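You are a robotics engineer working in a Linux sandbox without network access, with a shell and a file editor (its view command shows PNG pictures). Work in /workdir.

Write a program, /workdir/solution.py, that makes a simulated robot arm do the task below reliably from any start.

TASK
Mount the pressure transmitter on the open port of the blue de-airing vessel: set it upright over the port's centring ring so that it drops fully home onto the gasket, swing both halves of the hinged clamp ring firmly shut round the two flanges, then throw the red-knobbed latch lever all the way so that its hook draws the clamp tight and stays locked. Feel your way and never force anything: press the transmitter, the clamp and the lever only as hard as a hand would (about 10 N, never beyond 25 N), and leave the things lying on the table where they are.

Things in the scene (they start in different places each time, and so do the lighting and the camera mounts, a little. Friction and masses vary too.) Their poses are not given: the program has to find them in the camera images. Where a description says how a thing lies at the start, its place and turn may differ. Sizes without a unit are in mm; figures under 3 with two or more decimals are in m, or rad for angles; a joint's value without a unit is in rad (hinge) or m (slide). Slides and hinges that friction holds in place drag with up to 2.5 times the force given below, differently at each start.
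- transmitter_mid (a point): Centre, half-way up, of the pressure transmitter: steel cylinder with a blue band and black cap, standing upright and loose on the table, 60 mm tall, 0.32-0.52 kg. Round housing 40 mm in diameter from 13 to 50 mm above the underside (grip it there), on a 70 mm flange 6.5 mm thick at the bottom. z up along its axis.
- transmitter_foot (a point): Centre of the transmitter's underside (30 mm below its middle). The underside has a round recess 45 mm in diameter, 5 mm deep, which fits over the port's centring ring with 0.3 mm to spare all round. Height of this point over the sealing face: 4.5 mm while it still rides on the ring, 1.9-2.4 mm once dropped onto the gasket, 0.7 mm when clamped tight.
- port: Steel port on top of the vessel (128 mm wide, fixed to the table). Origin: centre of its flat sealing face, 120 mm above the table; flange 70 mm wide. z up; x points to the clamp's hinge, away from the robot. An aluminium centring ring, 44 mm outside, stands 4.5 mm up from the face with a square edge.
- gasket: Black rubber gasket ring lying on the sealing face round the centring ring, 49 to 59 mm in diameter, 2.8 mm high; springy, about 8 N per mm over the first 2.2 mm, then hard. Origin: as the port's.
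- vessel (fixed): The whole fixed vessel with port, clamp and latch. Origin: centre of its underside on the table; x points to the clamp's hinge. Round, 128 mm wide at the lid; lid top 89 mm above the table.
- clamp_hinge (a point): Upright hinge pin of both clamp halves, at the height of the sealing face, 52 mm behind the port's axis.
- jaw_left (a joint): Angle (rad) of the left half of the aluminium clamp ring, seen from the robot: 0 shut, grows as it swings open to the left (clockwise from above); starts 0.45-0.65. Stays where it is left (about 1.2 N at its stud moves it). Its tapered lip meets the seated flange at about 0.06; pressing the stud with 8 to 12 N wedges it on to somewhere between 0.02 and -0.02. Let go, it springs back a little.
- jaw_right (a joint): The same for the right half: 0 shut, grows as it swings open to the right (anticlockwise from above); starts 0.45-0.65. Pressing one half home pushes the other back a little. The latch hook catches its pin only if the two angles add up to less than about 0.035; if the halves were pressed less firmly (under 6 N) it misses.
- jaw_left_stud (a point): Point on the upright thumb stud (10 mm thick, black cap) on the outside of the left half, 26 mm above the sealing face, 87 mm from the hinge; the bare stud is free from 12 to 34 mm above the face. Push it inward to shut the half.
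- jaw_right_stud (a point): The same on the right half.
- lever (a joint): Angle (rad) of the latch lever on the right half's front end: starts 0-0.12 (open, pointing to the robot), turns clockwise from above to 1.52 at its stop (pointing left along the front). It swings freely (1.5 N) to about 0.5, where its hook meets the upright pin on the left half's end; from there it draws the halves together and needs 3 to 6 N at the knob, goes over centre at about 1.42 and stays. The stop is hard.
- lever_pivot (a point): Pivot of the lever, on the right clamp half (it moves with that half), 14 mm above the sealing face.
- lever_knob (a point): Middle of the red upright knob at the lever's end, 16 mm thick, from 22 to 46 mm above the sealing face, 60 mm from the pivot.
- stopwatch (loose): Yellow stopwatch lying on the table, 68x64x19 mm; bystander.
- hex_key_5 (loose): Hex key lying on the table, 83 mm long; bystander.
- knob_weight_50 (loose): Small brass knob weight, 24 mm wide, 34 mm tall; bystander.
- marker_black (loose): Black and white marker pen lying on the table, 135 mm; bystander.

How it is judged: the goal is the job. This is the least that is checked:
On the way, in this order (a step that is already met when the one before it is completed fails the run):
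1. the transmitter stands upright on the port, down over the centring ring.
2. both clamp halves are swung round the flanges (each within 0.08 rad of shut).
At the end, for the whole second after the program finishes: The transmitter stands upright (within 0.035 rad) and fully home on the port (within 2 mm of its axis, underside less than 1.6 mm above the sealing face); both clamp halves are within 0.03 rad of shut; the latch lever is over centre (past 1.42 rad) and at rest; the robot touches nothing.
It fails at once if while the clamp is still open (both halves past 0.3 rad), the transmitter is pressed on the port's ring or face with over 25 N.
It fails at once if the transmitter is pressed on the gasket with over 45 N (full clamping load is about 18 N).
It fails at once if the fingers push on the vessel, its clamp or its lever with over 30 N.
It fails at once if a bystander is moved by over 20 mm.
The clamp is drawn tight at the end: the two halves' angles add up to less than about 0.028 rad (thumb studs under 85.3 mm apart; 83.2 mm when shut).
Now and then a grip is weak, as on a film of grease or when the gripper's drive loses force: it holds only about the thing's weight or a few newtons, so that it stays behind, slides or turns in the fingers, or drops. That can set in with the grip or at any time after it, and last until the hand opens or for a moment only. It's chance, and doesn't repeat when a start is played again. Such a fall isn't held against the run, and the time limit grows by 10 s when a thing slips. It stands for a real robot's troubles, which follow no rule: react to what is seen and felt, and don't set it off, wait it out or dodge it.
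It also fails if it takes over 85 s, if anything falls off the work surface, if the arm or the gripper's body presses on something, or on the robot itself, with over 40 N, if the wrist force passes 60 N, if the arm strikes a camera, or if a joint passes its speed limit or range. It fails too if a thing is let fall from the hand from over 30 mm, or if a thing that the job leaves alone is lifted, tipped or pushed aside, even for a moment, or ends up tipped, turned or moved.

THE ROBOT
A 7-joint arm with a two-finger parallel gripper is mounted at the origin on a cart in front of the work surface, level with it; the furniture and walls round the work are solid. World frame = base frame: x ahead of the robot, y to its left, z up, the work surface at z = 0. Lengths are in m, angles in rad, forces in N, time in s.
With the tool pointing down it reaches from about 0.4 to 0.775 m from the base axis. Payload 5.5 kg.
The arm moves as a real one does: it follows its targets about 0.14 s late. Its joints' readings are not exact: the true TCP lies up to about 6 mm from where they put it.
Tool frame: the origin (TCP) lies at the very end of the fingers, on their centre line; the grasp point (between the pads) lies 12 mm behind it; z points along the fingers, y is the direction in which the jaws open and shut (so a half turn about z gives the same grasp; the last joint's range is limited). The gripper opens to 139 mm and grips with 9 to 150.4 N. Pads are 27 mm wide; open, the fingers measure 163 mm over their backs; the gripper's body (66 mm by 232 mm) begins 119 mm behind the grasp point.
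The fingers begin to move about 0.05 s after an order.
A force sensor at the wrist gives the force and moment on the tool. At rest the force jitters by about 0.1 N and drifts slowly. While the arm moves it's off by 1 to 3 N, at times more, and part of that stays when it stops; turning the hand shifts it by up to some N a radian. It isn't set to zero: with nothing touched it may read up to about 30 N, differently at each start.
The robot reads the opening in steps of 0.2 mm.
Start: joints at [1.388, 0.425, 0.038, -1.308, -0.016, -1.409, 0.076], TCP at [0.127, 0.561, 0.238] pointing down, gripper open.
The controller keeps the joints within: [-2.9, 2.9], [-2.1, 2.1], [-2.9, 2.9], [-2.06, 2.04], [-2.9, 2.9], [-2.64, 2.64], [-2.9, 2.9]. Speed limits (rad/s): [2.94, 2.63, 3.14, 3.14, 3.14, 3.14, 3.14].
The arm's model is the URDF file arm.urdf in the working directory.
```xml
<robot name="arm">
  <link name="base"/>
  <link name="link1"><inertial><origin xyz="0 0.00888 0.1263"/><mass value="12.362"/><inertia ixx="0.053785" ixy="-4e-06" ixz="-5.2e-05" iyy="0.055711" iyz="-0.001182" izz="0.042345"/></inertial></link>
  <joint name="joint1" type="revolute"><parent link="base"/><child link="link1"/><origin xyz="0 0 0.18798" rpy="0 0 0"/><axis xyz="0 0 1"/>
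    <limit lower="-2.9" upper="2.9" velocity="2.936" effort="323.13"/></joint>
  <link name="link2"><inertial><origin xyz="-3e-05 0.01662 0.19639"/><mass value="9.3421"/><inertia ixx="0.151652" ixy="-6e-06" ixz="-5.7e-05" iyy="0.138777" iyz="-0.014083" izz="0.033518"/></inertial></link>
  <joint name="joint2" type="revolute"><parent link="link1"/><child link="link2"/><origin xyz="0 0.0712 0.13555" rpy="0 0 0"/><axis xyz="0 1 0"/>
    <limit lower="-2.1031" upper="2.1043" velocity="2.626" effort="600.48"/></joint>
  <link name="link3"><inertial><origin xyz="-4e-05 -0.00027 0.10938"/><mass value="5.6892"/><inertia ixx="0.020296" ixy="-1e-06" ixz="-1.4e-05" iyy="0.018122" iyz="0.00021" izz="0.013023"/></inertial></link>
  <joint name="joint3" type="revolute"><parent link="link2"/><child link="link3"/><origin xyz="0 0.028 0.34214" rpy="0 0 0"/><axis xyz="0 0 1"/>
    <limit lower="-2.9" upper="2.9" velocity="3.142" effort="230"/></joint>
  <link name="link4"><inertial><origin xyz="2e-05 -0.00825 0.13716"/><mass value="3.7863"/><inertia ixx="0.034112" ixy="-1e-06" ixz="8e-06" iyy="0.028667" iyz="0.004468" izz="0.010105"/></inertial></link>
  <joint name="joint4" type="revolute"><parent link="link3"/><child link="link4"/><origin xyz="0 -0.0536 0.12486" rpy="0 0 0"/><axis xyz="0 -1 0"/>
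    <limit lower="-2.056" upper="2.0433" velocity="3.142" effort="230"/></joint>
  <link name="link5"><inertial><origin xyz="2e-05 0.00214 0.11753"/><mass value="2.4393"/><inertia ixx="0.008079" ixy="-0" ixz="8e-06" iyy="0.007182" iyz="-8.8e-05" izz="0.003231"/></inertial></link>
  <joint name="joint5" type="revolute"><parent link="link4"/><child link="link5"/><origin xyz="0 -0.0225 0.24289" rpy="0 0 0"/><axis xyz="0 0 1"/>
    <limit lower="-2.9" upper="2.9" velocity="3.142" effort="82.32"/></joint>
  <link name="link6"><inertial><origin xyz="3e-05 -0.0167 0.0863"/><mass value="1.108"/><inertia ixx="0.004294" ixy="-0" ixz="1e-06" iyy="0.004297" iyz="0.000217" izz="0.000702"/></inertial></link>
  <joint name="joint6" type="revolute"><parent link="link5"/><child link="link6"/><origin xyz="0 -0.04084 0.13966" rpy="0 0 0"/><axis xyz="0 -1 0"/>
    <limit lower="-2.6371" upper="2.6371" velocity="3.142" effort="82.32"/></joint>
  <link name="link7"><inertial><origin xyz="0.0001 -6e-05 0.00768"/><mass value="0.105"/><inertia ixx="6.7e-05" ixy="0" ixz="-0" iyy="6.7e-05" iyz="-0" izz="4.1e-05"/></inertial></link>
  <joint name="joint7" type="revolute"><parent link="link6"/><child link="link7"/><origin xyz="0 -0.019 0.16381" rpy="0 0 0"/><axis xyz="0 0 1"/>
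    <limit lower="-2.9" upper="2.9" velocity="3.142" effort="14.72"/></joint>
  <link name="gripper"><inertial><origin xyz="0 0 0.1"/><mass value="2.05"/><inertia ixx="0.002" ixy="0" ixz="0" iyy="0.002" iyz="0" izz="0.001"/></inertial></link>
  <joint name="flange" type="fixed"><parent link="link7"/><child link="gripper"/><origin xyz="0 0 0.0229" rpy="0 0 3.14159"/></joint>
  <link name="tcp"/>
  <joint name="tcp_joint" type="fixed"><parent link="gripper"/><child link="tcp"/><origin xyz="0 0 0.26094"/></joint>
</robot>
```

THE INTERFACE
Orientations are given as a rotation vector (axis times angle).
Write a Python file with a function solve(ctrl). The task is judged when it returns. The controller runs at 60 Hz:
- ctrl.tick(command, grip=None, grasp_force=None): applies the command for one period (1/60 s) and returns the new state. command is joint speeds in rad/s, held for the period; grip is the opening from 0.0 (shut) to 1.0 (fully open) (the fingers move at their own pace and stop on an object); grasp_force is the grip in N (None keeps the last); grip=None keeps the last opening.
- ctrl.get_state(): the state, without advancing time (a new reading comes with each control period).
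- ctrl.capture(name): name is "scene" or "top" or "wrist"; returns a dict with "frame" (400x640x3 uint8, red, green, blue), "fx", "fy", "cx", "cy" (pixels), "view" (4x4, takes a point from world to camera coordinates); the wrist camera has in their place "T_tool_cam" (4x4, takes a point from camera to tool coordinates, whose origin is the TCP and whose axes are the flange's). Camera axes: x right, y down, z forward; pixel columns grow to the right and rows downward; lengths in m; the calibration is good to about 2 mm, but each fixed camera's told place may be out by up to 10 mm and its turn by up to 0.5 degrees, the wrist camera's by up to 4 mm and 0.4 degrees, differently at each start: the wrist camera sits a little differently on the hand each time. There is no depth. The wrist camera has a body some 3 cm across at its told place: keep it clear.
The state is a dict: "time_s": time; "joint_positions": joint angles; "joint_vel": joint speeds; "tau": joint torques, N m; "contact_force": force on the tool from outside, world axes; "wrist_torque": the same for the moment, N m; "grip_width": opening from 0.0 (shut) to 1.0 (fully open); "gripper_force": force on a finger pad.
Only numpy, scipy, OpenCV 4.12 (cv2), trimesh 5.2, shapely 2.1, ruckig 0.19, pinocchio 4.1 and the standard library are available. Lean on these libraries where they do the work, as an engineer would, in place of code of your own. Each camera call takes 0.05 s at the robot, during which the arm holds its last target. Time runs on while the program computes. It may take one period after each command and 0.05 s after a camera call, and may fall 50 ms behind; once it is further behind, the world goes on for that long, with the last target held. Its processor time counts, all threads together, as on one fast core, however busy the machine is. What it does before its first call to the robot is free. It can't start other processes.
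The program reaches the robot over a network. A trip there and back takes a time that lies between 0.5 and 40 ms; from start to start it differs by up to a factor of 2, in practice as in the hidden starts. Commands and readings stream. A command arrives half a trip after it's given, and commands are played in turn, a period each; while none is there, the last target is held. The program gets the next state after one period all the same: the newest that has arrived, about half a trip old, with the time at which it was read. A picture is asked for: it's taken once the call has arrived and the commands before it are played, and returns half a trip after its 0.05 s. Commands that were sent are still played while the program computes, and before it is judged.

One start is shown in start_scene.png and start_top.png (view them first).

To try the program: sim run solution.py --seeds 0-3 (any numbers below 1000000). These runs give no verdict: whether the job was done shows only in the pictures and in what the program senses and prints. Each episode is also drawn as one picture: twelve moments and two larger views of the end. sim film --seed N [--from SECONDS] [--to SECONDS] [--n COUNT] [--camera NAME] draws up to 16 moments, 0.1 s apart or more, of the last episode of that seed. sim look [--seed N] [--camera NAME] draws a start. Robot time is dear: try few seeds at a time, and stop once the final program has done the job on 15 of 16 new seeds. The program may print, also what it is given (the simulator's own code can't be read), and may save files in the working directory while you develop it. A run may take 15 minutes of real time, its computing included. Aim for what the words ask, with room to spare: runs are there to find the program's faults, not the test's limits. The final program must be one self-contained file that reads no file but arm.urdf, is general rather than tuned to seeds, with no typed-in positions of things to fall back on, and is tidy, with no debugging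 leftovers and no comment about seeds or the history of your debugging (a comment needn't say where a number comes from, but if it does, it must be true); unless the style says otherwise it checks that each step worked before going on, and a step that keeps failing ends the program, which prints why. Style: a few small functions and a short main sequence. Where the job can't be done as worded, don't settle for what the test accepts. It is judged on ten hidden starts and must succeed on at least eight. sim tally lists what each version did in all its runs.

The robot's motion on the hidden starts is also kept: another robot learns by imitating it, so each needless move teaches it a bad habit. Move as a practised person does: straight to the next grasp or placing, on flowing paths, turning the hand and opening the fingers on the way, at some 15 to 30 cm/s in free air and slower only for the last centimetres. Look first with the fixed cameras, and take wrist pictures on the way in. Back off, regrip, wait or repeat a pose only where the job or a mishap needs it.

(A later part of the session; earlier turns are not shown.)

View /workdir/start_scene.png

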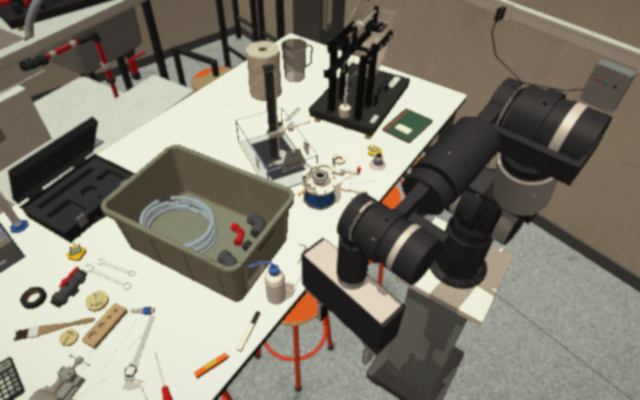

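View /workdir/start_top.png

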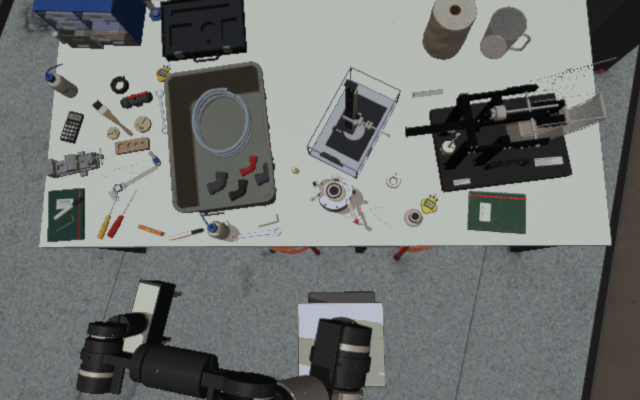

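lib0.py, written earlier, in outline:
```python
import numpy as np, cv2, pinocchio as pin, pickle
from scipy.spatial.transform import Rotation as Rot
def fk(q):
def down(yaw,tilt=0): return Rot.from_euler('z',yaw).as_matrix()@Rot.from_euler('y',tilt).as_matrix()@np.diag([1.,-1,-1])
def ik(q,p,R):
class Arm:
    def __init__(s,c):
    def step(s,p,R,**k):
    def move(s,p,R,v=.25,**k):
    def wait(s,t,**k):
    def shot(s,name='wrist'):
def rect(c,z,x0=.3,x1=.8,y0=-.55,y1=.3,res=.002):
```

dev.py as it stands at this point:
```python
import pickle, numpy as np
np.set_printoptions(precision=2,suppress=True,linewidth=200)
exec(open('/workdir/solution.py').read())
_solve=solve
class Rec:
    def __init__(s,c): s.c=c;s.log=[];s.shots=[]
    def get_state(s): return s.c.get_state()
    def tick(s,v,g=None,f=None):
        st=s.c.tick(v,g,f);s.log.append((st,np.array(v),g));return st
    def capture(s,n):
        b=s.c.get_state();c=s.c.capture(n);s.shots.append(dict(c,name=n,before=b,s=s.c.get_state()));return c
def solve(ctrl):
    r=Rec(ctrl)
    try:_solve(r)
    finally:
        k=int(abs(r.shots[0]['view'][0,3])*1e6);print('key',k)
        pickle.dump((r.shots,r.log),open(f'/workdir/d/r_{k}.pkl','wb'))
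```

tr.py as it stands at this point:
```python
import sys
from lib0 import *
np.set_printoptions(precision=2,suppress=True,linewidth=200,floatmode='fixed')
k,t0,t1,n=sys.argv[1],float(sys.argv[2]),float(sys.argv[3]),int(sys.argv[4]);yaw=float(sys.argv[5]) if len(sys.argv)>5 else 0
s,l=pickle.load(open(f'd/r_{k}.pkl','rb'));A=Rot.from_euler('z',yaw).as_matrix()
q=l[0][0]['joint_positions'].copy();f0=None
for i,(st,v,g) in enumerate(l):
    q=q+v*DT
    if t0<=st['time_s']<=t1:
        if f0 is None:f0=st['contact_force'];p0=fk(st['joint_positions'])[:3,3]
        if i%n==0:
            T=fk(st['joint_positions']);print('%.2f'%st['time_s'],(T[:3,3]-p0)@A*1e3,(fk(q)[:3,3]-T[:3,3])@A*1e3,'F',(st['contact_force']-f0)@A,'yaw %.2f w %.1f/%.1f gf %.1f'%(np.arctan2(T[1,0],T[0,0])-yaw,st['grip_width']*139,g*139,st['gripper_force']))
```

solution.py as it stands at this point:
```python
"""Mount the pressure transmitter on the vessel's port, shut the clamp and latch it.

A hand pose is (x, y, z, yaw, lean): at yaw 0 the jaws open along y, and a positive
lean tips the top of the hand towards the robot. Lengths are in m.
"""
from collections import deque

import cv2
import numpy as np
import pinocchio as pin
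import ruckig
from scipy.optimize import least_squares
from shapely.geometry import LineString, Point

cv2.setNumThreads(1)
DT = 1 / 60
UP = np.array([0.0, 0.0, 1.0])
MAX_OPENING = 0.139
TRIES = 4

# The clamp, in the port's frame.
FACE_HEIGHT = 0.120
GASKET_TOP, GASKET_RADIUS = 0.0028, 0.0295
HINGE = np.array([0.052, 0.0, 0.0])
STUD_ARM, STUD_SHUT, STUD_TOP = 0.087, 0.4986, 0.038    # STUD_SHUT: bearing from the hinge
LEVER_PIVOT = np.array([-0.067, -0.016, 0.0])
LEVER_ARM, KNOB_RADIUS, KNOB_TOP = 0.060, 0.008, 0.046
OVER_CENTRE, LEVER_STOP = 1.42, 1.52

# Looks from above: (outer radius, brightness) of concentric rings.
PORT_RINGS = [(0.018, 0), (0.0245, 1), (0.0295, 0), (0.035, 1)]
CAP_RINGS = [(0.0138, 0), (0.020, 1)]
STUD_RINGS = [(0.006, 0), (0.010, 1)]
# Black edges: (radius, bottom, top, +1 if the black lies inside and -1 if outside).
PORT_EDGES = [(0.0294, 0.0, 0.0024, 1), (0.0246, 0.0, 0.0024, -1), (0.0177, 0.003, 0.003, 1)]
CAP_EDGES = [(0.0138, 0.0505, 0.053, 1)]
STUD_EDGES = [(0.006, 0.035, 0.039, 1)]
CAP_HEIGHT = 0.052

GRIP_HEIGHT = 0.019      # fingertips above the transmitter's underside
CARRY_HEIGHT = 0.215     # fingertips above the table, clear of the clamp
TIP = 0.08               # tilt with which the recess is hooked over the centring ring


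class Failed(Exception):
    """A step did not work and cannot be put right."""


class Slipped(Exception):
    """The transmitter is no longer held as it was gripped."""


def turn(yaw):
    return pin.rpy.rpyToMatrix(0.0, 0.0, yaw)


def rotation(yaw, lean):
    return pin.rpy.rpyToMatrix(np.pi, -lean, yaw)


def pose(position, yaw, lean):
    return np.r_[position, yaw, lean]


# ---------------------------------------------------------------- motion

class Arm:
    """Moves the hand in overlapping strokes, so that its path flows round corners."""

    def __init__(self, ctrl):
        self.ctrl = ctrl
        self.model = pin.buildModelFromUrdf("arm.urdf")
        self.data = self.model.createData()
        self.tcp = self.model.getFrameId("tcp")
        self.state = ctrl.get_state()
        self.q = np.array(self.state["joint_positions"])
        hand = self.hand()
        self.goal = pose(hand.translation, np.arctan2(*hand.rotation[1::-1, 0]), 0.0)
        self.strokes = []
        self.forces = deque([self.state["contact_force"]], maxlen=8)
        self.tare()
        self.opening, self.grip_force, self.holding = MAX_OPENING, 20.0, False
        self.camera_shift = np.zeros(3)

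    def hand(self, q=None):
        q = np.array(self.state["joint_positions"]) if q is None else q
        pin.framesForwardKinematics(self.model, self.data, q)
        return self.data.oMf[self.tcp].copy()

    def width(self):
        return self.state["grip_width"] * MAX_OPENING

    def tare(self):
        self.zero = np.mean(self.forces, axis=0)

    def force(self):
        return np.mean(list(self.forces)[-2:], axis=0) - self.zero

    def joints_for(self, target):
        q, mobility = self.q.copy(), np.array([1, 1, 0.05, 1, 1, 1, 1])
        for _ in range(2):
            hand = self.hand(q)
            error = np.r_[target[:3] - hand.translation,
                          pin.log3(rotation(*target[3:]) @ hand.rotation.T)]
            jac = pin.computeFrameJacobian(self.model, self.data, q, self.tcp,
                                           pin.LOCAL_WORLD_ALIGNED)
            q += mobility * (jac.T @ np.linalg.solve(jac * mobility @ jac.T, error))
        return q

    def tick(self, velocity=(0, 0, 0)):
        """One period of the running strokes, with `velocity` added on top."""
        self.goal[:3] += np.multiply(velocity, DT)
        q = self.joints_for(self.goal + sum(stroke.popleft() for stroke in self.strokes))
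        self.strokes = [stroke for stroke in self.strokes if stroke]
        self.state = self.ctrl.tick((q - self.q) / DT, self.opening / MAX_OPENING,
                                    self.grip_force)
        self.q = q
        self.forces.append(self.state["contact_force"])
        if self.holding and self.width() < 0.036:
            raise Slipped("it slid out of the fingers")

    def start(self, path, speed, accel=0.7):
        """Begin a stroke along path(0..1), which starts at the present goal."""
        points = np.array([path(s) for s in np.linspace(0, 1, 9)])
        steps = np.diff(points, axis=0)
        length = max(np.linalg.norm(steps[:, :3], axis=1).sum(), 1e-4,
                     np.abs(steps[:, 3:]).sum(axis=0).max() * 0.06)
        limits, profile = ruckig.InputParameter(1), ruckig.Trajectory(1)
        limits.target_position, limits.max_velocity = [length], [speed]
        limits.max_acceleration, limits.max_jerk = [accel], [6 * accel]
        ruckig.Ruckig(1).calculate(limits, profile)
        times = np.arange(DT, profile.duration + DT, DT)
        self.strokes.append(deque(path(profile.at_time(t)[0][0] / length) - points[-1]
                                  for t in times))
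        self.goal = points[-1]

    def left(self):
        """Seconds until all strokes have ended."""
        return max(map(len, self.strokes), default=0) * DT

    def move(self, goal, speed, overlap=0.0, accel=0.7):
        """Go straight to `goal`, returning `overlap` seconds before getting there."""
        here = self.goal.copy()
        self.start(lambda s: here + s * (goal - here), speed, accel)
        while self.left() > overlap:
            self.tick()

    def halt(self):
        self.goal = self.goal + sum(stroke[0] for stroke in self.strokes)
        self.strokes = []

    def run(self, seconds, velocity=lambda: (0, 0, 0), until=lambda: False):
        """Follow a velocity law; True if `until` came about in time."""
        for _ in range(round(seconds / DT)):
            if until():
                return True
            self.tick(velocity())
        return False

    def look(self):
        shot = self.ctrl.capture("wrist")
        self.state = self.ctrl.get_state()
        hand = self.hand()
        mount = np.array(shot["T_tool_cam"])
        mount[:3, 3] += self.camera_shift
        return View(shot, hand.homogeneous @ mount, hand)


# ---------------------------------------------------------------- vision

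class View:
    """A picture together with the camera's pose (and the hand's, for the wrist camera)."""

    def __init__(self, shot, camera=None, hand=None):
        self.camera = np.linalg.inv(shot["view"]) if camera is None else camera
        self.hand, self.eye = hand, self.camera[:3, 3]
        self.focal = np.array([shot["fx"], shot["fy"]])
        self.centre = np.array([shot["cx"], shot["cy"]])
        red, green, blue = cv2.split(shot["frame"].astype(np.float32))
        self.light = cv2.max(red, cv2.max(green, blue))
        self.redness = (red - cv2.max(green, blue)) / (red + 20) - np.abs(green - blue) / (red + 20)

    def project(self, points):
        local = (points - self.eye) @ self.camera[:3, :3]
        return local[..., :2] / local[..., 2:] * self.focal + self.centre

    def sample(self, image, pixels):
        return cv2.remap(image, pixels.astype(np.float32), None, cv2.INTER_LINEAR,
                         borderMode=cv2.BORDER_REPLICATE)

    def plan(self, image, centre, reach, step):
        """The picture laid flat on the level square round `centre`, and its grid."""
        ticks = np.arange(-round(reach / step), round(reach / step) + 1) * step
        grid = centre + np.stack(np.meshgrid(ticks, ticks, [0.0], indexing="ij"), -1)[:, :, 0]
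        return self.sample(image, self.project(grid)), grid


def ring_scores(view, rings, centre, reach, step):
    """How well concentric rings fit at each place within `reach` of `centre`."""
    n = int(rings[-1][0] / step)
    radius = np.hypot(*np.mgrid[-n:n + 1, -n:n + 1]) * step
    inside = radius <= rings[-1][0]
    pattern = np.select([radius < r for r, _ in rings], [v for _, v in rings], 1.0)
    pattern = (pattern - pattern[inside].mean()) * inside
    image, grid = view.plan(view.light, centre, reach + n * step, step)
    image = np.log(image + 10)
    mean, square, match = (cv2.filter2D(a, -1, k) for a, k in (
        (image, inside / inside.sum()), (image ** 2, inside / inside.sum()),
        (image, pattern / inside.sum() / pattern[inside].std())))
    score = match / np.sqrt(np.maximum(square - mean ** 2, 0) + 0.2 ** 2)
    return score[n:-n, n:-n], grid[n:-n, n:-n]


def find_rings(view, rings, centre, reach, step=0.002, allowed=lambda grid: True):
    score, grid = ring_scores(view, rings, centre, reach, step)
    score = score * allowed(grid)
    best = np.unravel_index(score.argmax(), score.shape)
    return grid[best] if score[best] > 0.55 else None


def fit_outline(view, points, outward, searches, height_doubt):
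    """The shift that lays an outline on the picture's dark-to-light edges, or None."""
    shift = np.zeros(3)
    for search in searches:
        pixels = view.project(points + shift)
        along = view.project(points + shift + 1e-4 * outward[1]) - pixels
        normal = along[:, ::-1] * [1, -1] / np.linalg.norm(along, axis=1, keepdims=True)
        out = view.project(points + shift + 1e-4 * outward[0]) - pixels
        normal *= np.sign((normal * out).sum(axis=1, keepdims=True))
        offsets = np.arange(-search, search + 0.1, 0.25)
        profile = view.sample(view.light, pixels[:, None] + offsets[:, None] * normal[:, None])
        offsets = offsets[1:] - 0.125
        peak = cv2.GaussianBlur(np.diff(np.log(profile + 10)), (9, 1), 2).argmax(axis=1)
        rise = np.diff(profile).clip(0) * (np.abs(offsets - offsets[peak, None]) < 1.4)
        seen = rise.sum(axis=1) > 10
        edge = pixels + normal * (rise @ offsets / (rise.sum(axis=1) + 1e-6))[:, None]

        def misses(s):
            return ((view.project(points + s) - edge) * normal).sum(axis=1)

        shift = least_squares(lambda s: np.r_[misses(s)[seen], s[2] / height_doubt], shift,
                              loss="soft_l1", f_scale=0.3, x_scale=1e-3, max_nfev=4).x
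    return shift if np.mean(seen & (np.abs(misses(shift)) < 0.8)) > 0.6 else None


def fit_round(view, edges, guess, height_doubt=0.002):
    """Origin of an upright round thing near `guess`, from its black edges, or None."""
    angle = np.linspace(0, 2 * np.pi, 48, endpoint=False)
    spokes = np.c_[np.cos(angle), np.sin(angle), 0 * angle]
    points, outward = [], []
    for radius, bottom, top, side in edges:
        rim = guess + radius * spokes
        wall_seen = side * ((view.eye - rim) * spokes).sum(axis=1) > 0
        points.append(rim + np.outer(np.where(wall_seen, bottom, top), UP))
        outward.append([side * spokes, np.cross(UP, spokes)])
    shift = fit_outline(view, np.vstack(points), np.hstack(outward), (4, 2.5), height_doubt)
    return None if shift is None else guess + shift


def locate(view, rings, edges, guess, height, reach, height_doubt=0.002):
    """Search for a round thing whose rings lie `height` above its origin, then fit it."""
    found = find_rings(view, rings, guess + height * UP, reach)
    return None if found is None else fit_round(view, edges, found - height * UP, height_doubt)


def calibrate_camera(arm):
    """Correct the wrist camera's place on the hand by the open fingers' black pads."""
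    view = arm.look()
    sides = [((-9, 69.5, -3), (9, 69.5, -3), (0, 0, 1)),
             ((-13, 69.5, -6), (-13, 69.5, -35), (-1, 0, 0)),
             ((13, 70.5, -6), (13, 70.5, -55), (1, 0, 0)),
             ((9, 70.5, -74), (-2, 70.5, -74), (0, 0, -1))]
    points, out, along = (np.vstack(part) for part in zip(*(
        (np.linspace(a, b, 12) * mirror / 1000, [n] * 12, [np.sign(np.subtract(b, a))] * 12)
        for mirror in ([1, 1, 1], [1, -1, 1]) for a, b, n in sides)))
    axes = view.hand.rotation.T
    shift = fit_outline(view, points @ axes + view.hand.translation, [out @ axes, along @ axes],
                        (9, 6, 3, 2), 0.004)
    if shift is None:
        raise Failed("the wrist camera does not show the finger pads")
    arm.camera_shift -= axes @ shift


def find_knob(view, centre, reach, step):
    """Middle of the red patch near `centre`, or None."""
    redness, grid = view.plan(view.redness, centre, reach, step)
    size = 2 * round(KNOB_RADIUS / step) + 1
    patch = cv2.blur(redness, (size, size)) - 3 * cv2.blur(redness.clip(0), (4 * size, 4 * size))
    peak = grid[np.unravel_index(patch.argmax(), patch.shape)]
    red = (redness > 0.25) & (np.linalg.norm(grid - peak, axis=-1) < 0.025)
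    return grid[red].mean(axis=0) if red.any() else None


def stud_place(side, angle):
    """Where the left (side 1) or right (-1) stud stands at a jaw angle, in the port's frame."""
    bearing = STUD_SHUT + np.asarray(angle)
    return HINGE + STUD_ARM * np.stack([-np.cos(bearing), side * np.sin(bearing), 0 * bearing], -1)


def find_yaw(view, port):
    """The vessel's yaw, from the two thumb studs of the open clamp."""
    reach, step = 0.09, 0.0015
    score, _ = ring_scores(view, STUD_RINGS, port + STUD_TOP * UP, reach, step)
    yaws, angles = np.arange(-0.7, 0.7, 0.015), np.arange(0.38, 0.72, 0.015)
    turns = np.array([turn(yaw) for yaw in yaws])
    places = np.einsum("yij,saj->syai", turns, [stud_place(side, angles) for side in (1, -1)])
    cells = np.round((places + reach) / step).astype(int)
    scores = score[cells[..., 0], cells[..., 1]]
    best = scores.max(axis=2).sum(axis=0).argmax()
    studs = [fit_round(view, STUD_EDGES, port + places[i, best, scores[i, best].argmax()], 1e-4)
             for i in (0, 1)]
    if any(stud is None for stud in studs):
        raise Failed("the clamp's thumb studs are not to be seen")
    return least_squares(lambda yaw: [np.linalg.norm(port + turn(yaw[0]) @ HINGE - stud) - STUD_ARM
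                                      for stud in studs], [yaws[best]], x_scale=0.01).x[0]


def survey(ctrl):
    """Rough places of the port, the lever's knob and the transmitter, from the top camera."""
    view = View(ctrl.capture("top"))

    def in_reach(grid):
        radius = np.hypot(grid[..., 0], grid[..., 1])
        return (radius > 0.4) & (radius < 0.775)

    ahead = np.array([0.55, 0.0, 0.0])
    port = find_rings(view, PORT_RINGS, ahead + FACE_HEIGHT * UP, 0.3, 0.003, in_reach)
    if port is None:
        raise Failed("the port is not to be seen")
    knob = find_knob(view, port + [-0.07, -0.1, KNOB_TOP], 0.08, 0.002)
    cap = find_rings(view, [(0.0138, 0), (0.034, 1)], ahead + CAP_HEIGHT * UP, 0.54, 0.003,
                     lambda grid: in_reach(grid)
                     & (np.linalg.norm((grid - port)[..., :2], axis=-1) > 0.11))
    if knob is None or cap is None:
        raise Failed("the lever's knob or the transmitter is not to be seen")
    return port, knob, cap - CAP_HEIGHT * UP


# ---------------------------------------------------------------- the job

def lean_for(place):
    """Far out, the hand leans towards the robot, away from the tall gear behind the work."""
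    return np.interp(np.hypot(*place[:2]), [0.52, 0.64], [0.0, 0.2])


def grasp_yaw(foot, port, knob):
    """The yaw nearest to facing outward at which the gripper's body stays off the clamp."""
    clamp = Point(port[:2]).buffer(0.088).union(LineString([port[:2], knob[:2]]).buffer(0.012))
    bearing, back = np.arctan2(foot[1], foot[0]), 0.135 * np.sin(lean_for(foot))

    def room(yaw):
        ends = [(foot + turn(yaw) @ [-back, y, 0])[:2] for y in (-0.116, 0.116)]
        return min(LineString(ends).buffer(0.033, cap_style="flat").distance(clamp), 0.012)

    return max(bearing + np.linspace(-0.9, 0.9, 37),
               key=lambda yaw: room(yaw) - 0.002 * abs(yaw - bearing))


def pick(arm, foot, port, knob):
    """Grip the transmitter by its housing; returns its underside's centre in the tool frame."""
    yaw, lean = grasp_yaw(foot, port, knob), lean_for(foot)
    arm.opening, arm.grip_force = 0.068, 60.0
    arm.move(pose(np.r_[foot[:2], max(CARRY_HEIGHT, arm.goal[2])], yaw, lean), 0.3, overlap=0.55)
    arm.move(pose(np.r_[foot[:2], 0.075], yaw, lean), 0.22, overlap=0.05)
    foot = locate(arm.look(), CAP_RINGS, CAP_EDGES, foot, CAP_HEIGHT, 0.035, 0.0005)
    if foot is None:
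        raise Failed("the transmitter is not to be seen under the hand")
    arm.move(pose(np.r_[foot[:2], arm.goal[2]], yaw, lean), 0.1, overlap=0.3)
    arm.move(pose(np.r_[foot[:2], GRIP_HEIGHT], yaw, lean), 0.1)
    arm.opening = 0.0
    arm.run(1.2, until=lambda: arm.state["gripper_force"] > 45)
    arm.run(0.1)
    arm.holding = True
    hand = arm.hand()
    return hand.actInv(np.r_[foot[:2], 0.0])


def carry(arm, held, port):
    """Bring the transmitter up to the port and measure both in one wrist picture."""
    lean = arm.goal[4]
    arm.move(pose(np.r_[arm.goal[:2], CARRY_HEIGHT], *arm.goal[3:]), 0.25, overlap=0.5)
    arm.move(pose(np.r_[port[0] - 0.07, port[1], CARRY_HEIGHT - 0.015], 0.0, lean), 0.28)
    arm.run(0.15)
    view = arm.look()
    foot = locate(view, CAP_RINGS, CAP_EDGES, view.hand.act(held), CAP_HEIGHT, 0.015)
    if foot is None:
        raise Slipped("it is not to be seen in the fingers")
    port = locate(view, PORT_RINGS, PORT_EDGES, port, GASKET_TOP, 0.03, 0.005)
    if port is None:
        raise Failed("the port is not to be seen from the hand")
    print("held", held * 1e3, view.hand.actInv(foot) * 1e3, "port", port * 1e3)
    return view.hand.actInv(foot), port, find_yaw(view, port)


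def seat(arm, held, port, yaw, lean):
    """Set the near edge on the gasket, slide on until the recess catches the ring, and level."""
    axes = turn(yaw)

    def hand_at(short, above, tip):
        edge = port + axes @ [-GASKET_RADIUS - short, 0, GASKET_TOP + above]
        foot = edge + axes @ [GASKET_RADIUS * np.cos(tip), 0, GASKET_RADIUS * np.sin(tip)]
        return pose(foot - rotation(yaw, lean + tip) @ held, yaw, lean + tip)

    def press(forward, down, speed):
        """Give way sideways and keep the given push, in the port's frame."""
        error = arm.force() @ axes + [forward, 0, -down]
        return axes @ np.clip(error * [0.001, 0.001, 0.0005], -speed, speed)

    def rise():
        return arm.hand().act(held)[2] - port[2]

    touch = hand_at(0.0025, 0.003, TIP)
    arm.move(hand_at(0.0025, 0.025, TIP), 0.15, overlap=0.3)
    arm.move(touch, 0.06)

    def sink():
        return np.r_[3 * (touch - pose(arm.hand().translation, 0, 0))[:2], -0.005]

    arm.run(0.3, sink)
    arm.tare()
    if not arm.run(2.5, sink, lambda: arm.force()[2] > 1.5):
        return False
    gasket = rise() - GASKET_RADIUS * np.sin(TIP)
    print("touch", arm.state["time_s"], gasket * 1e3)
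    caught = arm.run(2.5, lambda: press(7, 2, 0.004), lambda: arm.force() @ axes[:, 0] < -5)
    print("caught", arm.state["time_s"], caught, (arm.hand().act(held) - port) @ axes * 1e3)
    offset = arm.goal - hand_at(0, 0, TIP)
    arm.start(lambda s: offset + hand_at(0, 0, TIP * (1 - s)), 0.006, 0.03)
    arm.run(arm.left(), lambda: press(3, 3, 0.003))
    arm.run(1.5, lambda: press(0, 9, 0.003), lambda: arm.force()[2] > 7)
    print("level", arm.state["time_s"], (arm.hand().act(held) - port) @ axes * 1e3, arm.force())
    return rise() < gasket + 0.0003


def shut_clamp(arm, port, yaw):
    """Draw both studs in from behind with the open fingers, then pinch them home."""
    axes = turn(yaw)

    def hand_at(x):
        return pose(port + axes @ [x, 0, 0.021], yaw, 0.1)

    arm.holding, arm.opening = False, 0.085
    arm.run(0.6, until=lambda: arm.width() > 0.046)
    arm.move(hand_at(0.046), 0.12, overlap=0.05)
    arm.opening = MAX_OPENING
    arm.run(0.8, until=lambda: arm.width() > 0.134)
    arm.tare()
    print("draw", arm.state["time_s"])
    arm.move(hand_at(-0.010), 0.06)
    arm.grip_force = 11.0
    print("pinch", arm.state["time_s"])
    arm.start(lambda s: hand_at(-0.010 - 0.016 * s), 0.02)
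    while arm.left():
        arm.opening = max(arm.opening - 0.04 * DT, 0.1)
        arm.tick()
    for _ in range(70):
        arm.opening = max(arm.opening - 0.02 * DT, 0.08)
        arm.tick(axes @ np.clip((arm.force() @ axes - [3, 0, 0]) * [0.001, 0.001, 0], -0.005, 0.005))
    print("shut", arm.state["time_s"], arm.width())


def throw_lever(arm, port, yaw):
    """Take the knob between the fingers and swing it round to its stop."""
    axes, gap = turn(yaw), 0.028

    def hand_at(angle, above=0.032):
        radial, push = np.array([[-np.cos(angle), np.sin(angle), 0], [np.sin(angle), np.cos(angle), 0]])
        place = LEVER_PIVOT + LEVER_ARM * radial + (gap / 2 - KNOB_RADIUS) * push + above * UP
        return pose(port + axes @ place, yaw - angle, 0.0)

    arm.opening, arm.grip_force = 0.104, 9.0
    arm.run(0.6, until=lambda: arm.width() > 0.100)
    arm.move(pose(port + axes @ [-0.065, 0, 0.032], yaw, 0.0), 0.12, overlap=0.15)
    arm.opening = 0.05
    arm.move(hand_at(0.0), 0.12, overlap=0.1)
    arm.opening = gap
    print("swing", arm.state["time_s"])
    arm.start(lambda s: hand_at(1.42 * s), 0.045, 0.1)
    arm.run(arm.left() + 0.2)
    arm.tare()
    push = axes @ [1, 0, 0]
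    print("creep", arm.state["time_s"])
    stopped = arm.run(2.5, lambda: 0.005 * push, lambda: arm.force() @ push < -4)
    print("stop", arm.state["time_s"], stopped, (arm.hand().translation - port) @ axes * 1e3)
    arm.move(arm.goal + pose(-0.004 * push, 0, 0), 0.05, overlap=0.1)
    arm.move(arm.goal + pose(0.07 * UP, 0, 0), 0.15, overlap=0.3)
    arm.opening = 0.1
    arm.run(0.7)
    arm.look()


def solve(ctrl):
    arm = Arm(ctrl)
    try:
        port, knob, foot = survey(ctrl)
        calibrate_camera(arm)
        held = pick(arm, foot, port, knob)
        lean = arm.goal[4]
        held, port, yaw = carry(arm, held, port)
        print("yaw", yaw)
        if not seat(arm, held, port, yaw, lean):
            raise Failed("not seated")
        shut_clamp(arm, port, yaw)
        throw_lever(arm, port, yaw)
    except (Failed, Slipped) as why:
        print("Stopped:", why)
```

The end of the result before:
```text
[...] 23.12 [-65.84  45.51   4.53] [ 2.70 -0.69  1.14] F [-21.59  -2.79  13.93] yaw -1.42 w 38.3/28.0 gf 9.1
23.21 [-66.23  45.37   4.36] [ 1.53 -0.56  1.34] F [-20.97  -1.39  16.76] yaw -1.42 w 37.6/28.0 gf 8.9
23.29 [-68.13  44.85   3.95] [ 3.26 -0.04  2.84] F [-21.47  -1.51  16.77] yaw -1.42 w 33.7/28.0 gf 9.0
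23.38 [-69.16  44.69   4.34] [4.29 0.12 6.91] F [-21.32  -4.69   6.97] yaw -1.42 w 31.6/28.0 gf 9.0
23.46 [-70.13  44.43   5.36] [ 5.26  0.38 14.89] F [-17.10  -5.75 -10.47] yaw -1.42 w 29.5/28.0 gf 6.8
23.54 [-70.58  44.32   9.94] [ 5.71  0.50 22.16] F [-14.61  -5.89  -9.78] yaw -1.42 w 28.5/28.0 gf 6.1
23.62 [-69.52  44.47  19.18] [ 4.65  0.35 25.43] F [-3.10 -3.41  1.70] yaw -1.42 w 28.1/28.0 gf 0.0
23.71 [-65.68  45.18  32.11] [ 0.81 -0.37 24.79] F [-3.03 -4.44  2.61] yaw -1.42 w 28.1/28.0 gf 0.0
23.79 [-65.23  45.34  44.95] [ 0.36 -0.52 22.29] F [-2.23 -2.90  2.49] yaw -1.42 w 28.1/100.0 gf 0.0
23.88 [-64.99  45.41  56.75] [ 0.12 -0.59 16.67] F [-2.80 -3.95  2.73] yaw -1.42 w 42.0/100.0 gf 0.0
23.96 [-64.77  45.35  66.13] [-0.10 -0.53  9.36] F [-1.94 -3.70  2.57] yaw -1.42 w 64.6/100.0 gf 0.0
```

```bash
cd /workdir; sim film --seed 0 --from 17.4 --to 23.4 --n 12 --camera wrist; cat > fin.py <<'E'
import solution as S,sys
from lib0 import *
np.set_printoptions(precision=2,suppress=True,linewidth=200)
class Fake:
    def __init__(s,d):s.d=d
    def get_state(s):return s.d['s']
    def capture(s,n):return s.d
s,l=pickle.load(open('d/r_111025.pkl','rb'))
c=Fake(s[1]);a=S.Arm(c);S.calibrate_camera(a);c.d=s[-1];v=a.look()
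port=np.array([569.24,-70.28,121.9])/1e3;A=S.turn(-.2486)
for sd in(1,-1):
    print((S.fit_round(v,S.STUD_EDGES,port+A@S.stud_place(sd,0.),1e-4)-port)@A*1e3)
print((S.fit_round(v,S.CAP_EDGES,port,1e-3)-port)@A*1e3)
print((S.find_knob(v,port+A@[-.07,.04,.046],.04,.001)-port)@A*1e3)
ims=[]
for z in(.02,.045):
    g=np.mgrid[70:-140:-.25,90:-90:-.25].transpose(1,2,0)/1e3;P=np.dstack([g,g[...,0]*0+z])@A.T+port
    im=cv2.remap(s[-1]['frame'],v.project(P).astype('f4'),None,cv2.INTER_CUBIC);im=np.clip(im*1.8,0,255).astype('u1')
    for x,y in[(0,0),(52,0),(-67,-16),(-68.7,16.5),(-24.4,41.6),(-24.4,-41.6),(-70,44)]:cv2.circle(im,(int((90-y)*4),int((70-x)*4)),3,(0,255,0),-1)
    ims.append(im)
cv2.imwrite('pics/w.png',np.hstack(ims)[...,::-1])
E
python fin.py
```

View /workdir/pics/w.png

```text
picture: /workdir/pics/part_0_0.png
[-22.07  41.57  -0.  ]
[-22.19 -40.09   0.  ]
[ 2.08  0.83 -0.31]
[-79.28  41.4   46.  ]
```

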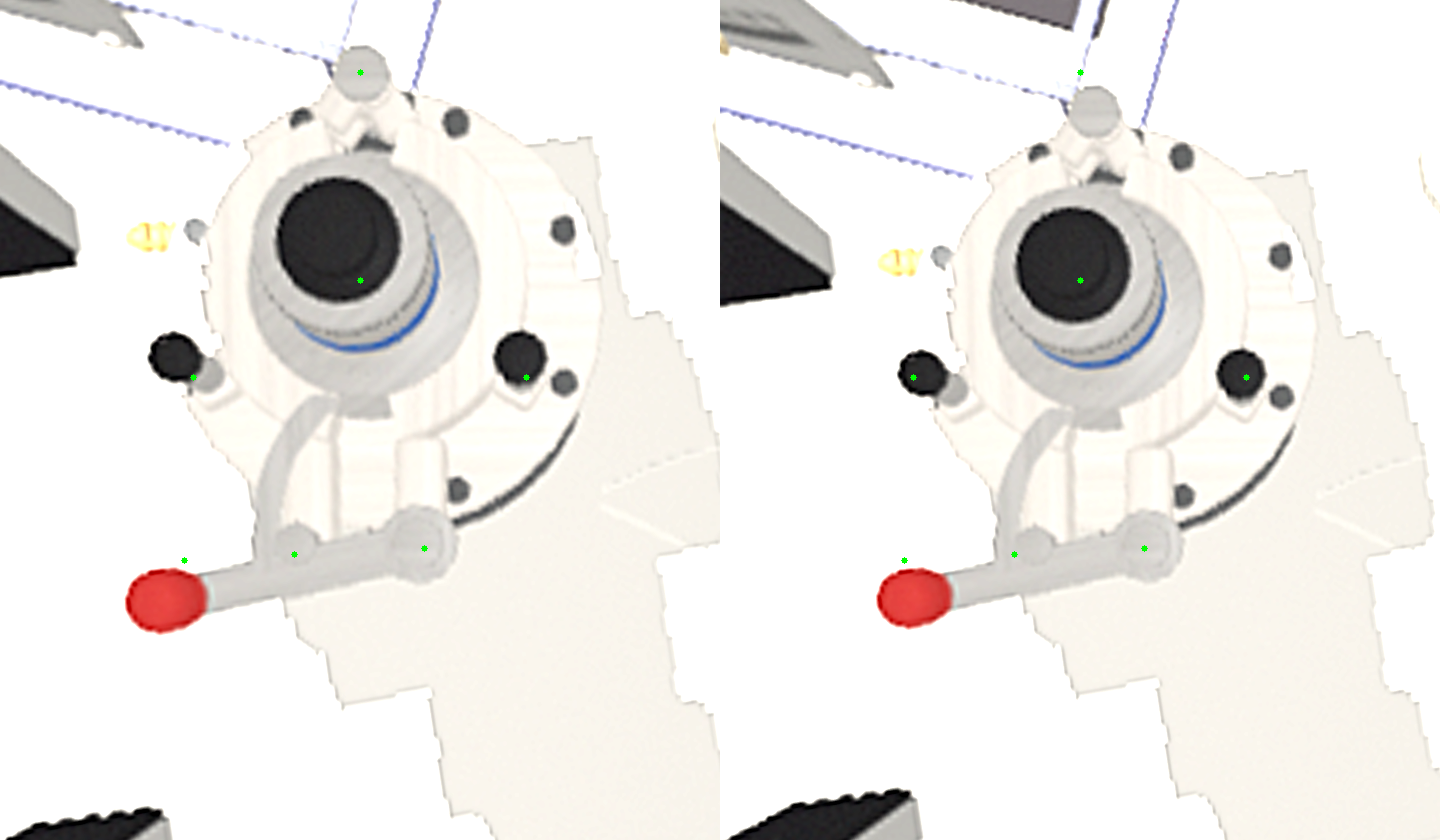

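```bash
cd /workdir; python - <<'E'
s=open('solution.py').read()
a=s.index('def seat(');
s=s[:a]+'''def seat(arm, held, port, yaw, lean):
    """Set the near edge on the gasket, slide on until the recess catches the ring, and level."""
    axes = turn(yaw)

    def hand_at(short, above, tip):
        edge = port + axes @ [-GASKET_RADIUS - short, 0, GASKET_TOP + above]
        foot = edge + axes @ [GASKET_RADIUS * np.cos(tip), 0, GASKET_RADIUS * np.sin(tip)]
        return pose(foot - rotation(yaw, lean + tip) @ held, yaw, lean + tip)

    def felt():
        return arm.force() @ axes

    def press(forward, down):
        """Give way sideways and keep the given push, in the port's frame."""
        return axes @ np.clip((felt() + [forward, 0, -down]) * [0.0007, 0.0007, 0.00025], -0.005, 0.005)

    def rise():
        return arm.hand().act(held)[2] - port[2]

    touch = hand_at(0.0025, 0.0025, TIP)
    arm.move(hand_at(0.0025, 0.025, TIP), 0.15, overlap=0.3)
    arm.move(touch, 0.06)

    def sink():
        return np.r_[3 * (touch[:2] - arm.hand().translation[:2]), -0.004]

    arm.run(0.3, sink)
    arm.tare()
    if not arm.run(2.5, sink, lambda: felt()[2] > 1.0):
        return False
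    arm.tick(0.0007 / DT * UP)
    gasket = rise() - GASKET_RADIUS * np.sin(TIP)
    print("touch", arm.state["time_s"], gasket * 1e3)
    caught = arm.run(2.5, lambda: press(8, 2), lambda: -felt()[0] > 3 + felt()[2])
    print("caught", arm.state["time_s"], caught, (arm.hand().act(held) - port) @ axes * 1e3)
    offset = arm.goal - hand_at(0, 0, TIP)
    arm.start(lambda s: offset + hand_at(0, 0, TIP * (1 - s)), 0.006, 0.03)
    arm.run(arm.left(), lambda: press(3, 3))
    arm.run(1.5, lambda: press(0, 10), lambda: felt()[2] > 7)
    print("level", arm.state["time_s"], (arm.hand().act(held) - port) @ axes * 1e3, arm.force())
    return rise() < gasket + 0.0006


def shut_clamp(arm, port, yaw):
    """Draw both studs in from behind with the open fingers, then pinch them home."""
    axes = turn(yaw)

    def hand_at(x):
        return pose(port + axes @ [x, 0, 0.021], yaw, 0.1)

    def studs_x(opening):
        return HINGE[0] - np.sqrt(STUD_ARM ** 2 - (opening / 2 - STUD_RADIUS) ** 2)

    arm.holding, arm.opening = False, 0.085
    arm.run(0.6, until=lambda: arm.width() > 0.046)
    arm.move(hand_at(0.046), 0.12, overlap=0.15)
    arm.opening = MAX_OPENING
    arm.run(0.8, until=lambda: arm.width() > 0.132)
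    arm.tare()
    print("draw", arm.state["time_s"])
    arm.move(hand_at(studs_x(MAX_OPENING)), 0.06, overlap=0.1)
    arm.grip_force = 11.0
    print("pinch", arm.state["time_s"])
    for _ in range(round(3.0 / DT)):
        closing = np.interp(arm.opening, [0.096, 0.110], [0.012, 0.05]) * DT
        closing = min(closing, arm.opening - PINCHED + 0.001)
        follow = (studs_x(arm.opening - closing) - studs_x(arm.opening)) / DT
        give = (arm.force() @ axes - [3, 0, 0]) * [0.0007, 0.0005, 0.00025]
        arm.opening -= closing
        arm.tick(axes @ (give + [follow, 0, 0]))
        if arm.width() < PINCHED:
            break
    print("shut", arm.state["time_s"], arm.width())


def throw_lever(arm, port, yaw):
    """Take the knob between the fingers and swing it round to its stop."""
    axes, gap = turn(yaw), 0.028

    def hand_at(lever):
        angle = lever + LEVER_ZERO
        radial, push = np.array([[-np.cos(angle), np.sin(angle), 0], [np.sin(angle), np.cos(angle), 0]])
        place = LEVER_PIVOT + LEVER_ARM * radial + (gap / 2 - KNOB_RADIUS) * push + 0.032 * UP
        return pose(port + axes @ place, yaw - angle, 0.0)

    def pushing():
        return 2 * arm.state["gripper_force"]

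    arm.opening, arm.grip_force = 0.104, 9.0
    arm.run(0.6, until=lambda: arm.width() > 0.097)
    arm.move(pose(port + axes @ [-0.07, 0, 0.032], yaw, 0.0), 0.12, overlap=0.25)
    arm.opening = 0.046
    arm.move(hand_at(0.0), 0.12, overlap=0.15)
    arm.opening = gap
    print("swing", arm.state["time_s"])
    arm.start(lambda s: hand_at(1.46 * s), 0.05, 0.1)
    arm.run(arm.left() - 0.15)
    push = turn(hand_at(LEVER_STOP)[3])[:, 1]
    print("creep", arm.state["time_s"])
    arm.run(0.3, lambda: 0.007 * push)
    stopped = arm.run(1.5, lambda: 0.007 * push, lambda: pushing() > 7)
    print("stop", arm.state["time_s"], stopped, (arm.hand().translation - port) @ axes * 1e3, (hand_at(LEVER_STOP)[:3] - port) @ axes * 1e3)
    arm.move(arm.goal + pose(-0.008 * push, 0, 0), 0.08, overlap=0.1)
    arm.move(arm.goal + pose(0.07 * UP, 0, 0), 0.15)
    arm.run(0.2)
    arm.look()


'''+s[s.index('def solve('):]
s=s.replace("OVER_CENTRE, LEVER_STOP = 1.42, 1.52","OVER_CENTRE, LEVER_STOP = 1.42, 1.52\nLEVER_ZERO = -0.19       # the open lever's bearing, clockwise from straight at the robot\nSTUD_RADIUS, PINCHED = 0.005, 0.0927")
open('solution.py','w').write(s)
d=open('dev.py').read()
d=d.replace("class Rec:","INFO=[]\n_seat=seat\ndef seat(arm,*a):\n    INFO.append((arm.state['time_s'],a));return _seat(arm,*a)\nclass Rec:").replace("(r.shots,r.log)","(r.shots,r.log,INFO)")
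open('dev.py','w').write(d)
E
cat > tr.py <<'E'
import sys
from lib0 import *
np.set_printoptions(precision=2,suppress=True,linewidth=200,floatmode='fixed')
k,t0,t1,n=sys.argv[1],float(sys.argv[2]),float(sys.argv[3]),int(sys.argv[4])
s,l,I=pickle.load(open(f'd/r_{k}.pkl','rb'));held,port,yaw,lean=I[-1][1][:4] if I else (np.zeros(3),np.zeros(3),0,0);A=Rot.from_euler('z',yaw).as_matrix()
if len(sys.argv)>5:held=held*0
q=l[0][0]['joint_positions'].copy();f0=None
for i,(st,v,g) in enumerate(l):
    q=q+v*DT
    if t0<=st['time_s']<=t1:
        if f0 is None:f0=np.mean([x[0]['contact_force'] for x in l[i-6:i]],0);m0=np.mean([x[0]['wrist_torque'] for x in l[i-6:i]],0)
        if i%n==0:
            T=fk(st['joint_positions']);f=st['contact_force']-f0;foot=T[:3,3]+T[:3,:3]@held;m=st['wrist_torque']-m0-np.cross(foot-(T[:3,3]-.261*T[:3,2]),f)
            print('%.2f'%st['time_s'],(foot-port)@A*1e3,(fk(q)[:3,3]-T[:3,3])@A*1e3,'F',f@A,'c',(np.array([-(m@A)[1],(m@A)[0]])/max(f[2],1)*1e3).round(0),'tip %.3f w %.1f/%.1f gf %.1f'%(np.arcsin(T[2,0])-lean,st['grip_width']*139,g*139,st['gripper_force']))
E
sim run dev.py --seeds 1-2
```

```text
seed 1: ran (24.04 s, 0.11 s of it while the program computed)
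  peaks (forces smoothed over 0.04 s; joint_speed as a share of its limit): {'wrist_N': 9.78, 'joint_speed': 0.3}
  printed:
    held [-0.14 -0.24 19.25] [-0.79 -0.57 17.77] port [569.87  99.49 122.73]
    yaw 0.21920940679070613
    touch 11.3917 0.9062976591858747
    caught 12.2583 True [-0.11 -0.06  3.11]
    level 13.425 [-0.21  0.04  0.73] [-4.47  0.01  8.99]
    draw 14.4083
    pinch 15.425
    shut 16.9083 0.09265597692862294
    swing 18.2083
    creep 20.4917
    stop 21.325 True [-75.23  43.91  32.17] [-75.48  43.7   32.  ]
    key 111148
seed 2: ran (14.03 s, 0.11 s of it while the program computed)
  peaks (forces smoothed over 0.04 s; joint_speed as a share of its limit): {'wrist_N': 5.48, 'joint_speed': 0.26}
  printed:
    held [-4.04 -0.32 18.94] [-3.91 -0.38 16.9 ] port [ 482.4  -103.68  121.69]
    yaw -0.21341422010514557
    Stopped: not seated
    key 117642
seed 1 drawn, picture: /workdir/pics/film_17_1.png
seed 2 drawn, picture: /workdir/pics/film_17_2.png
2 run
```

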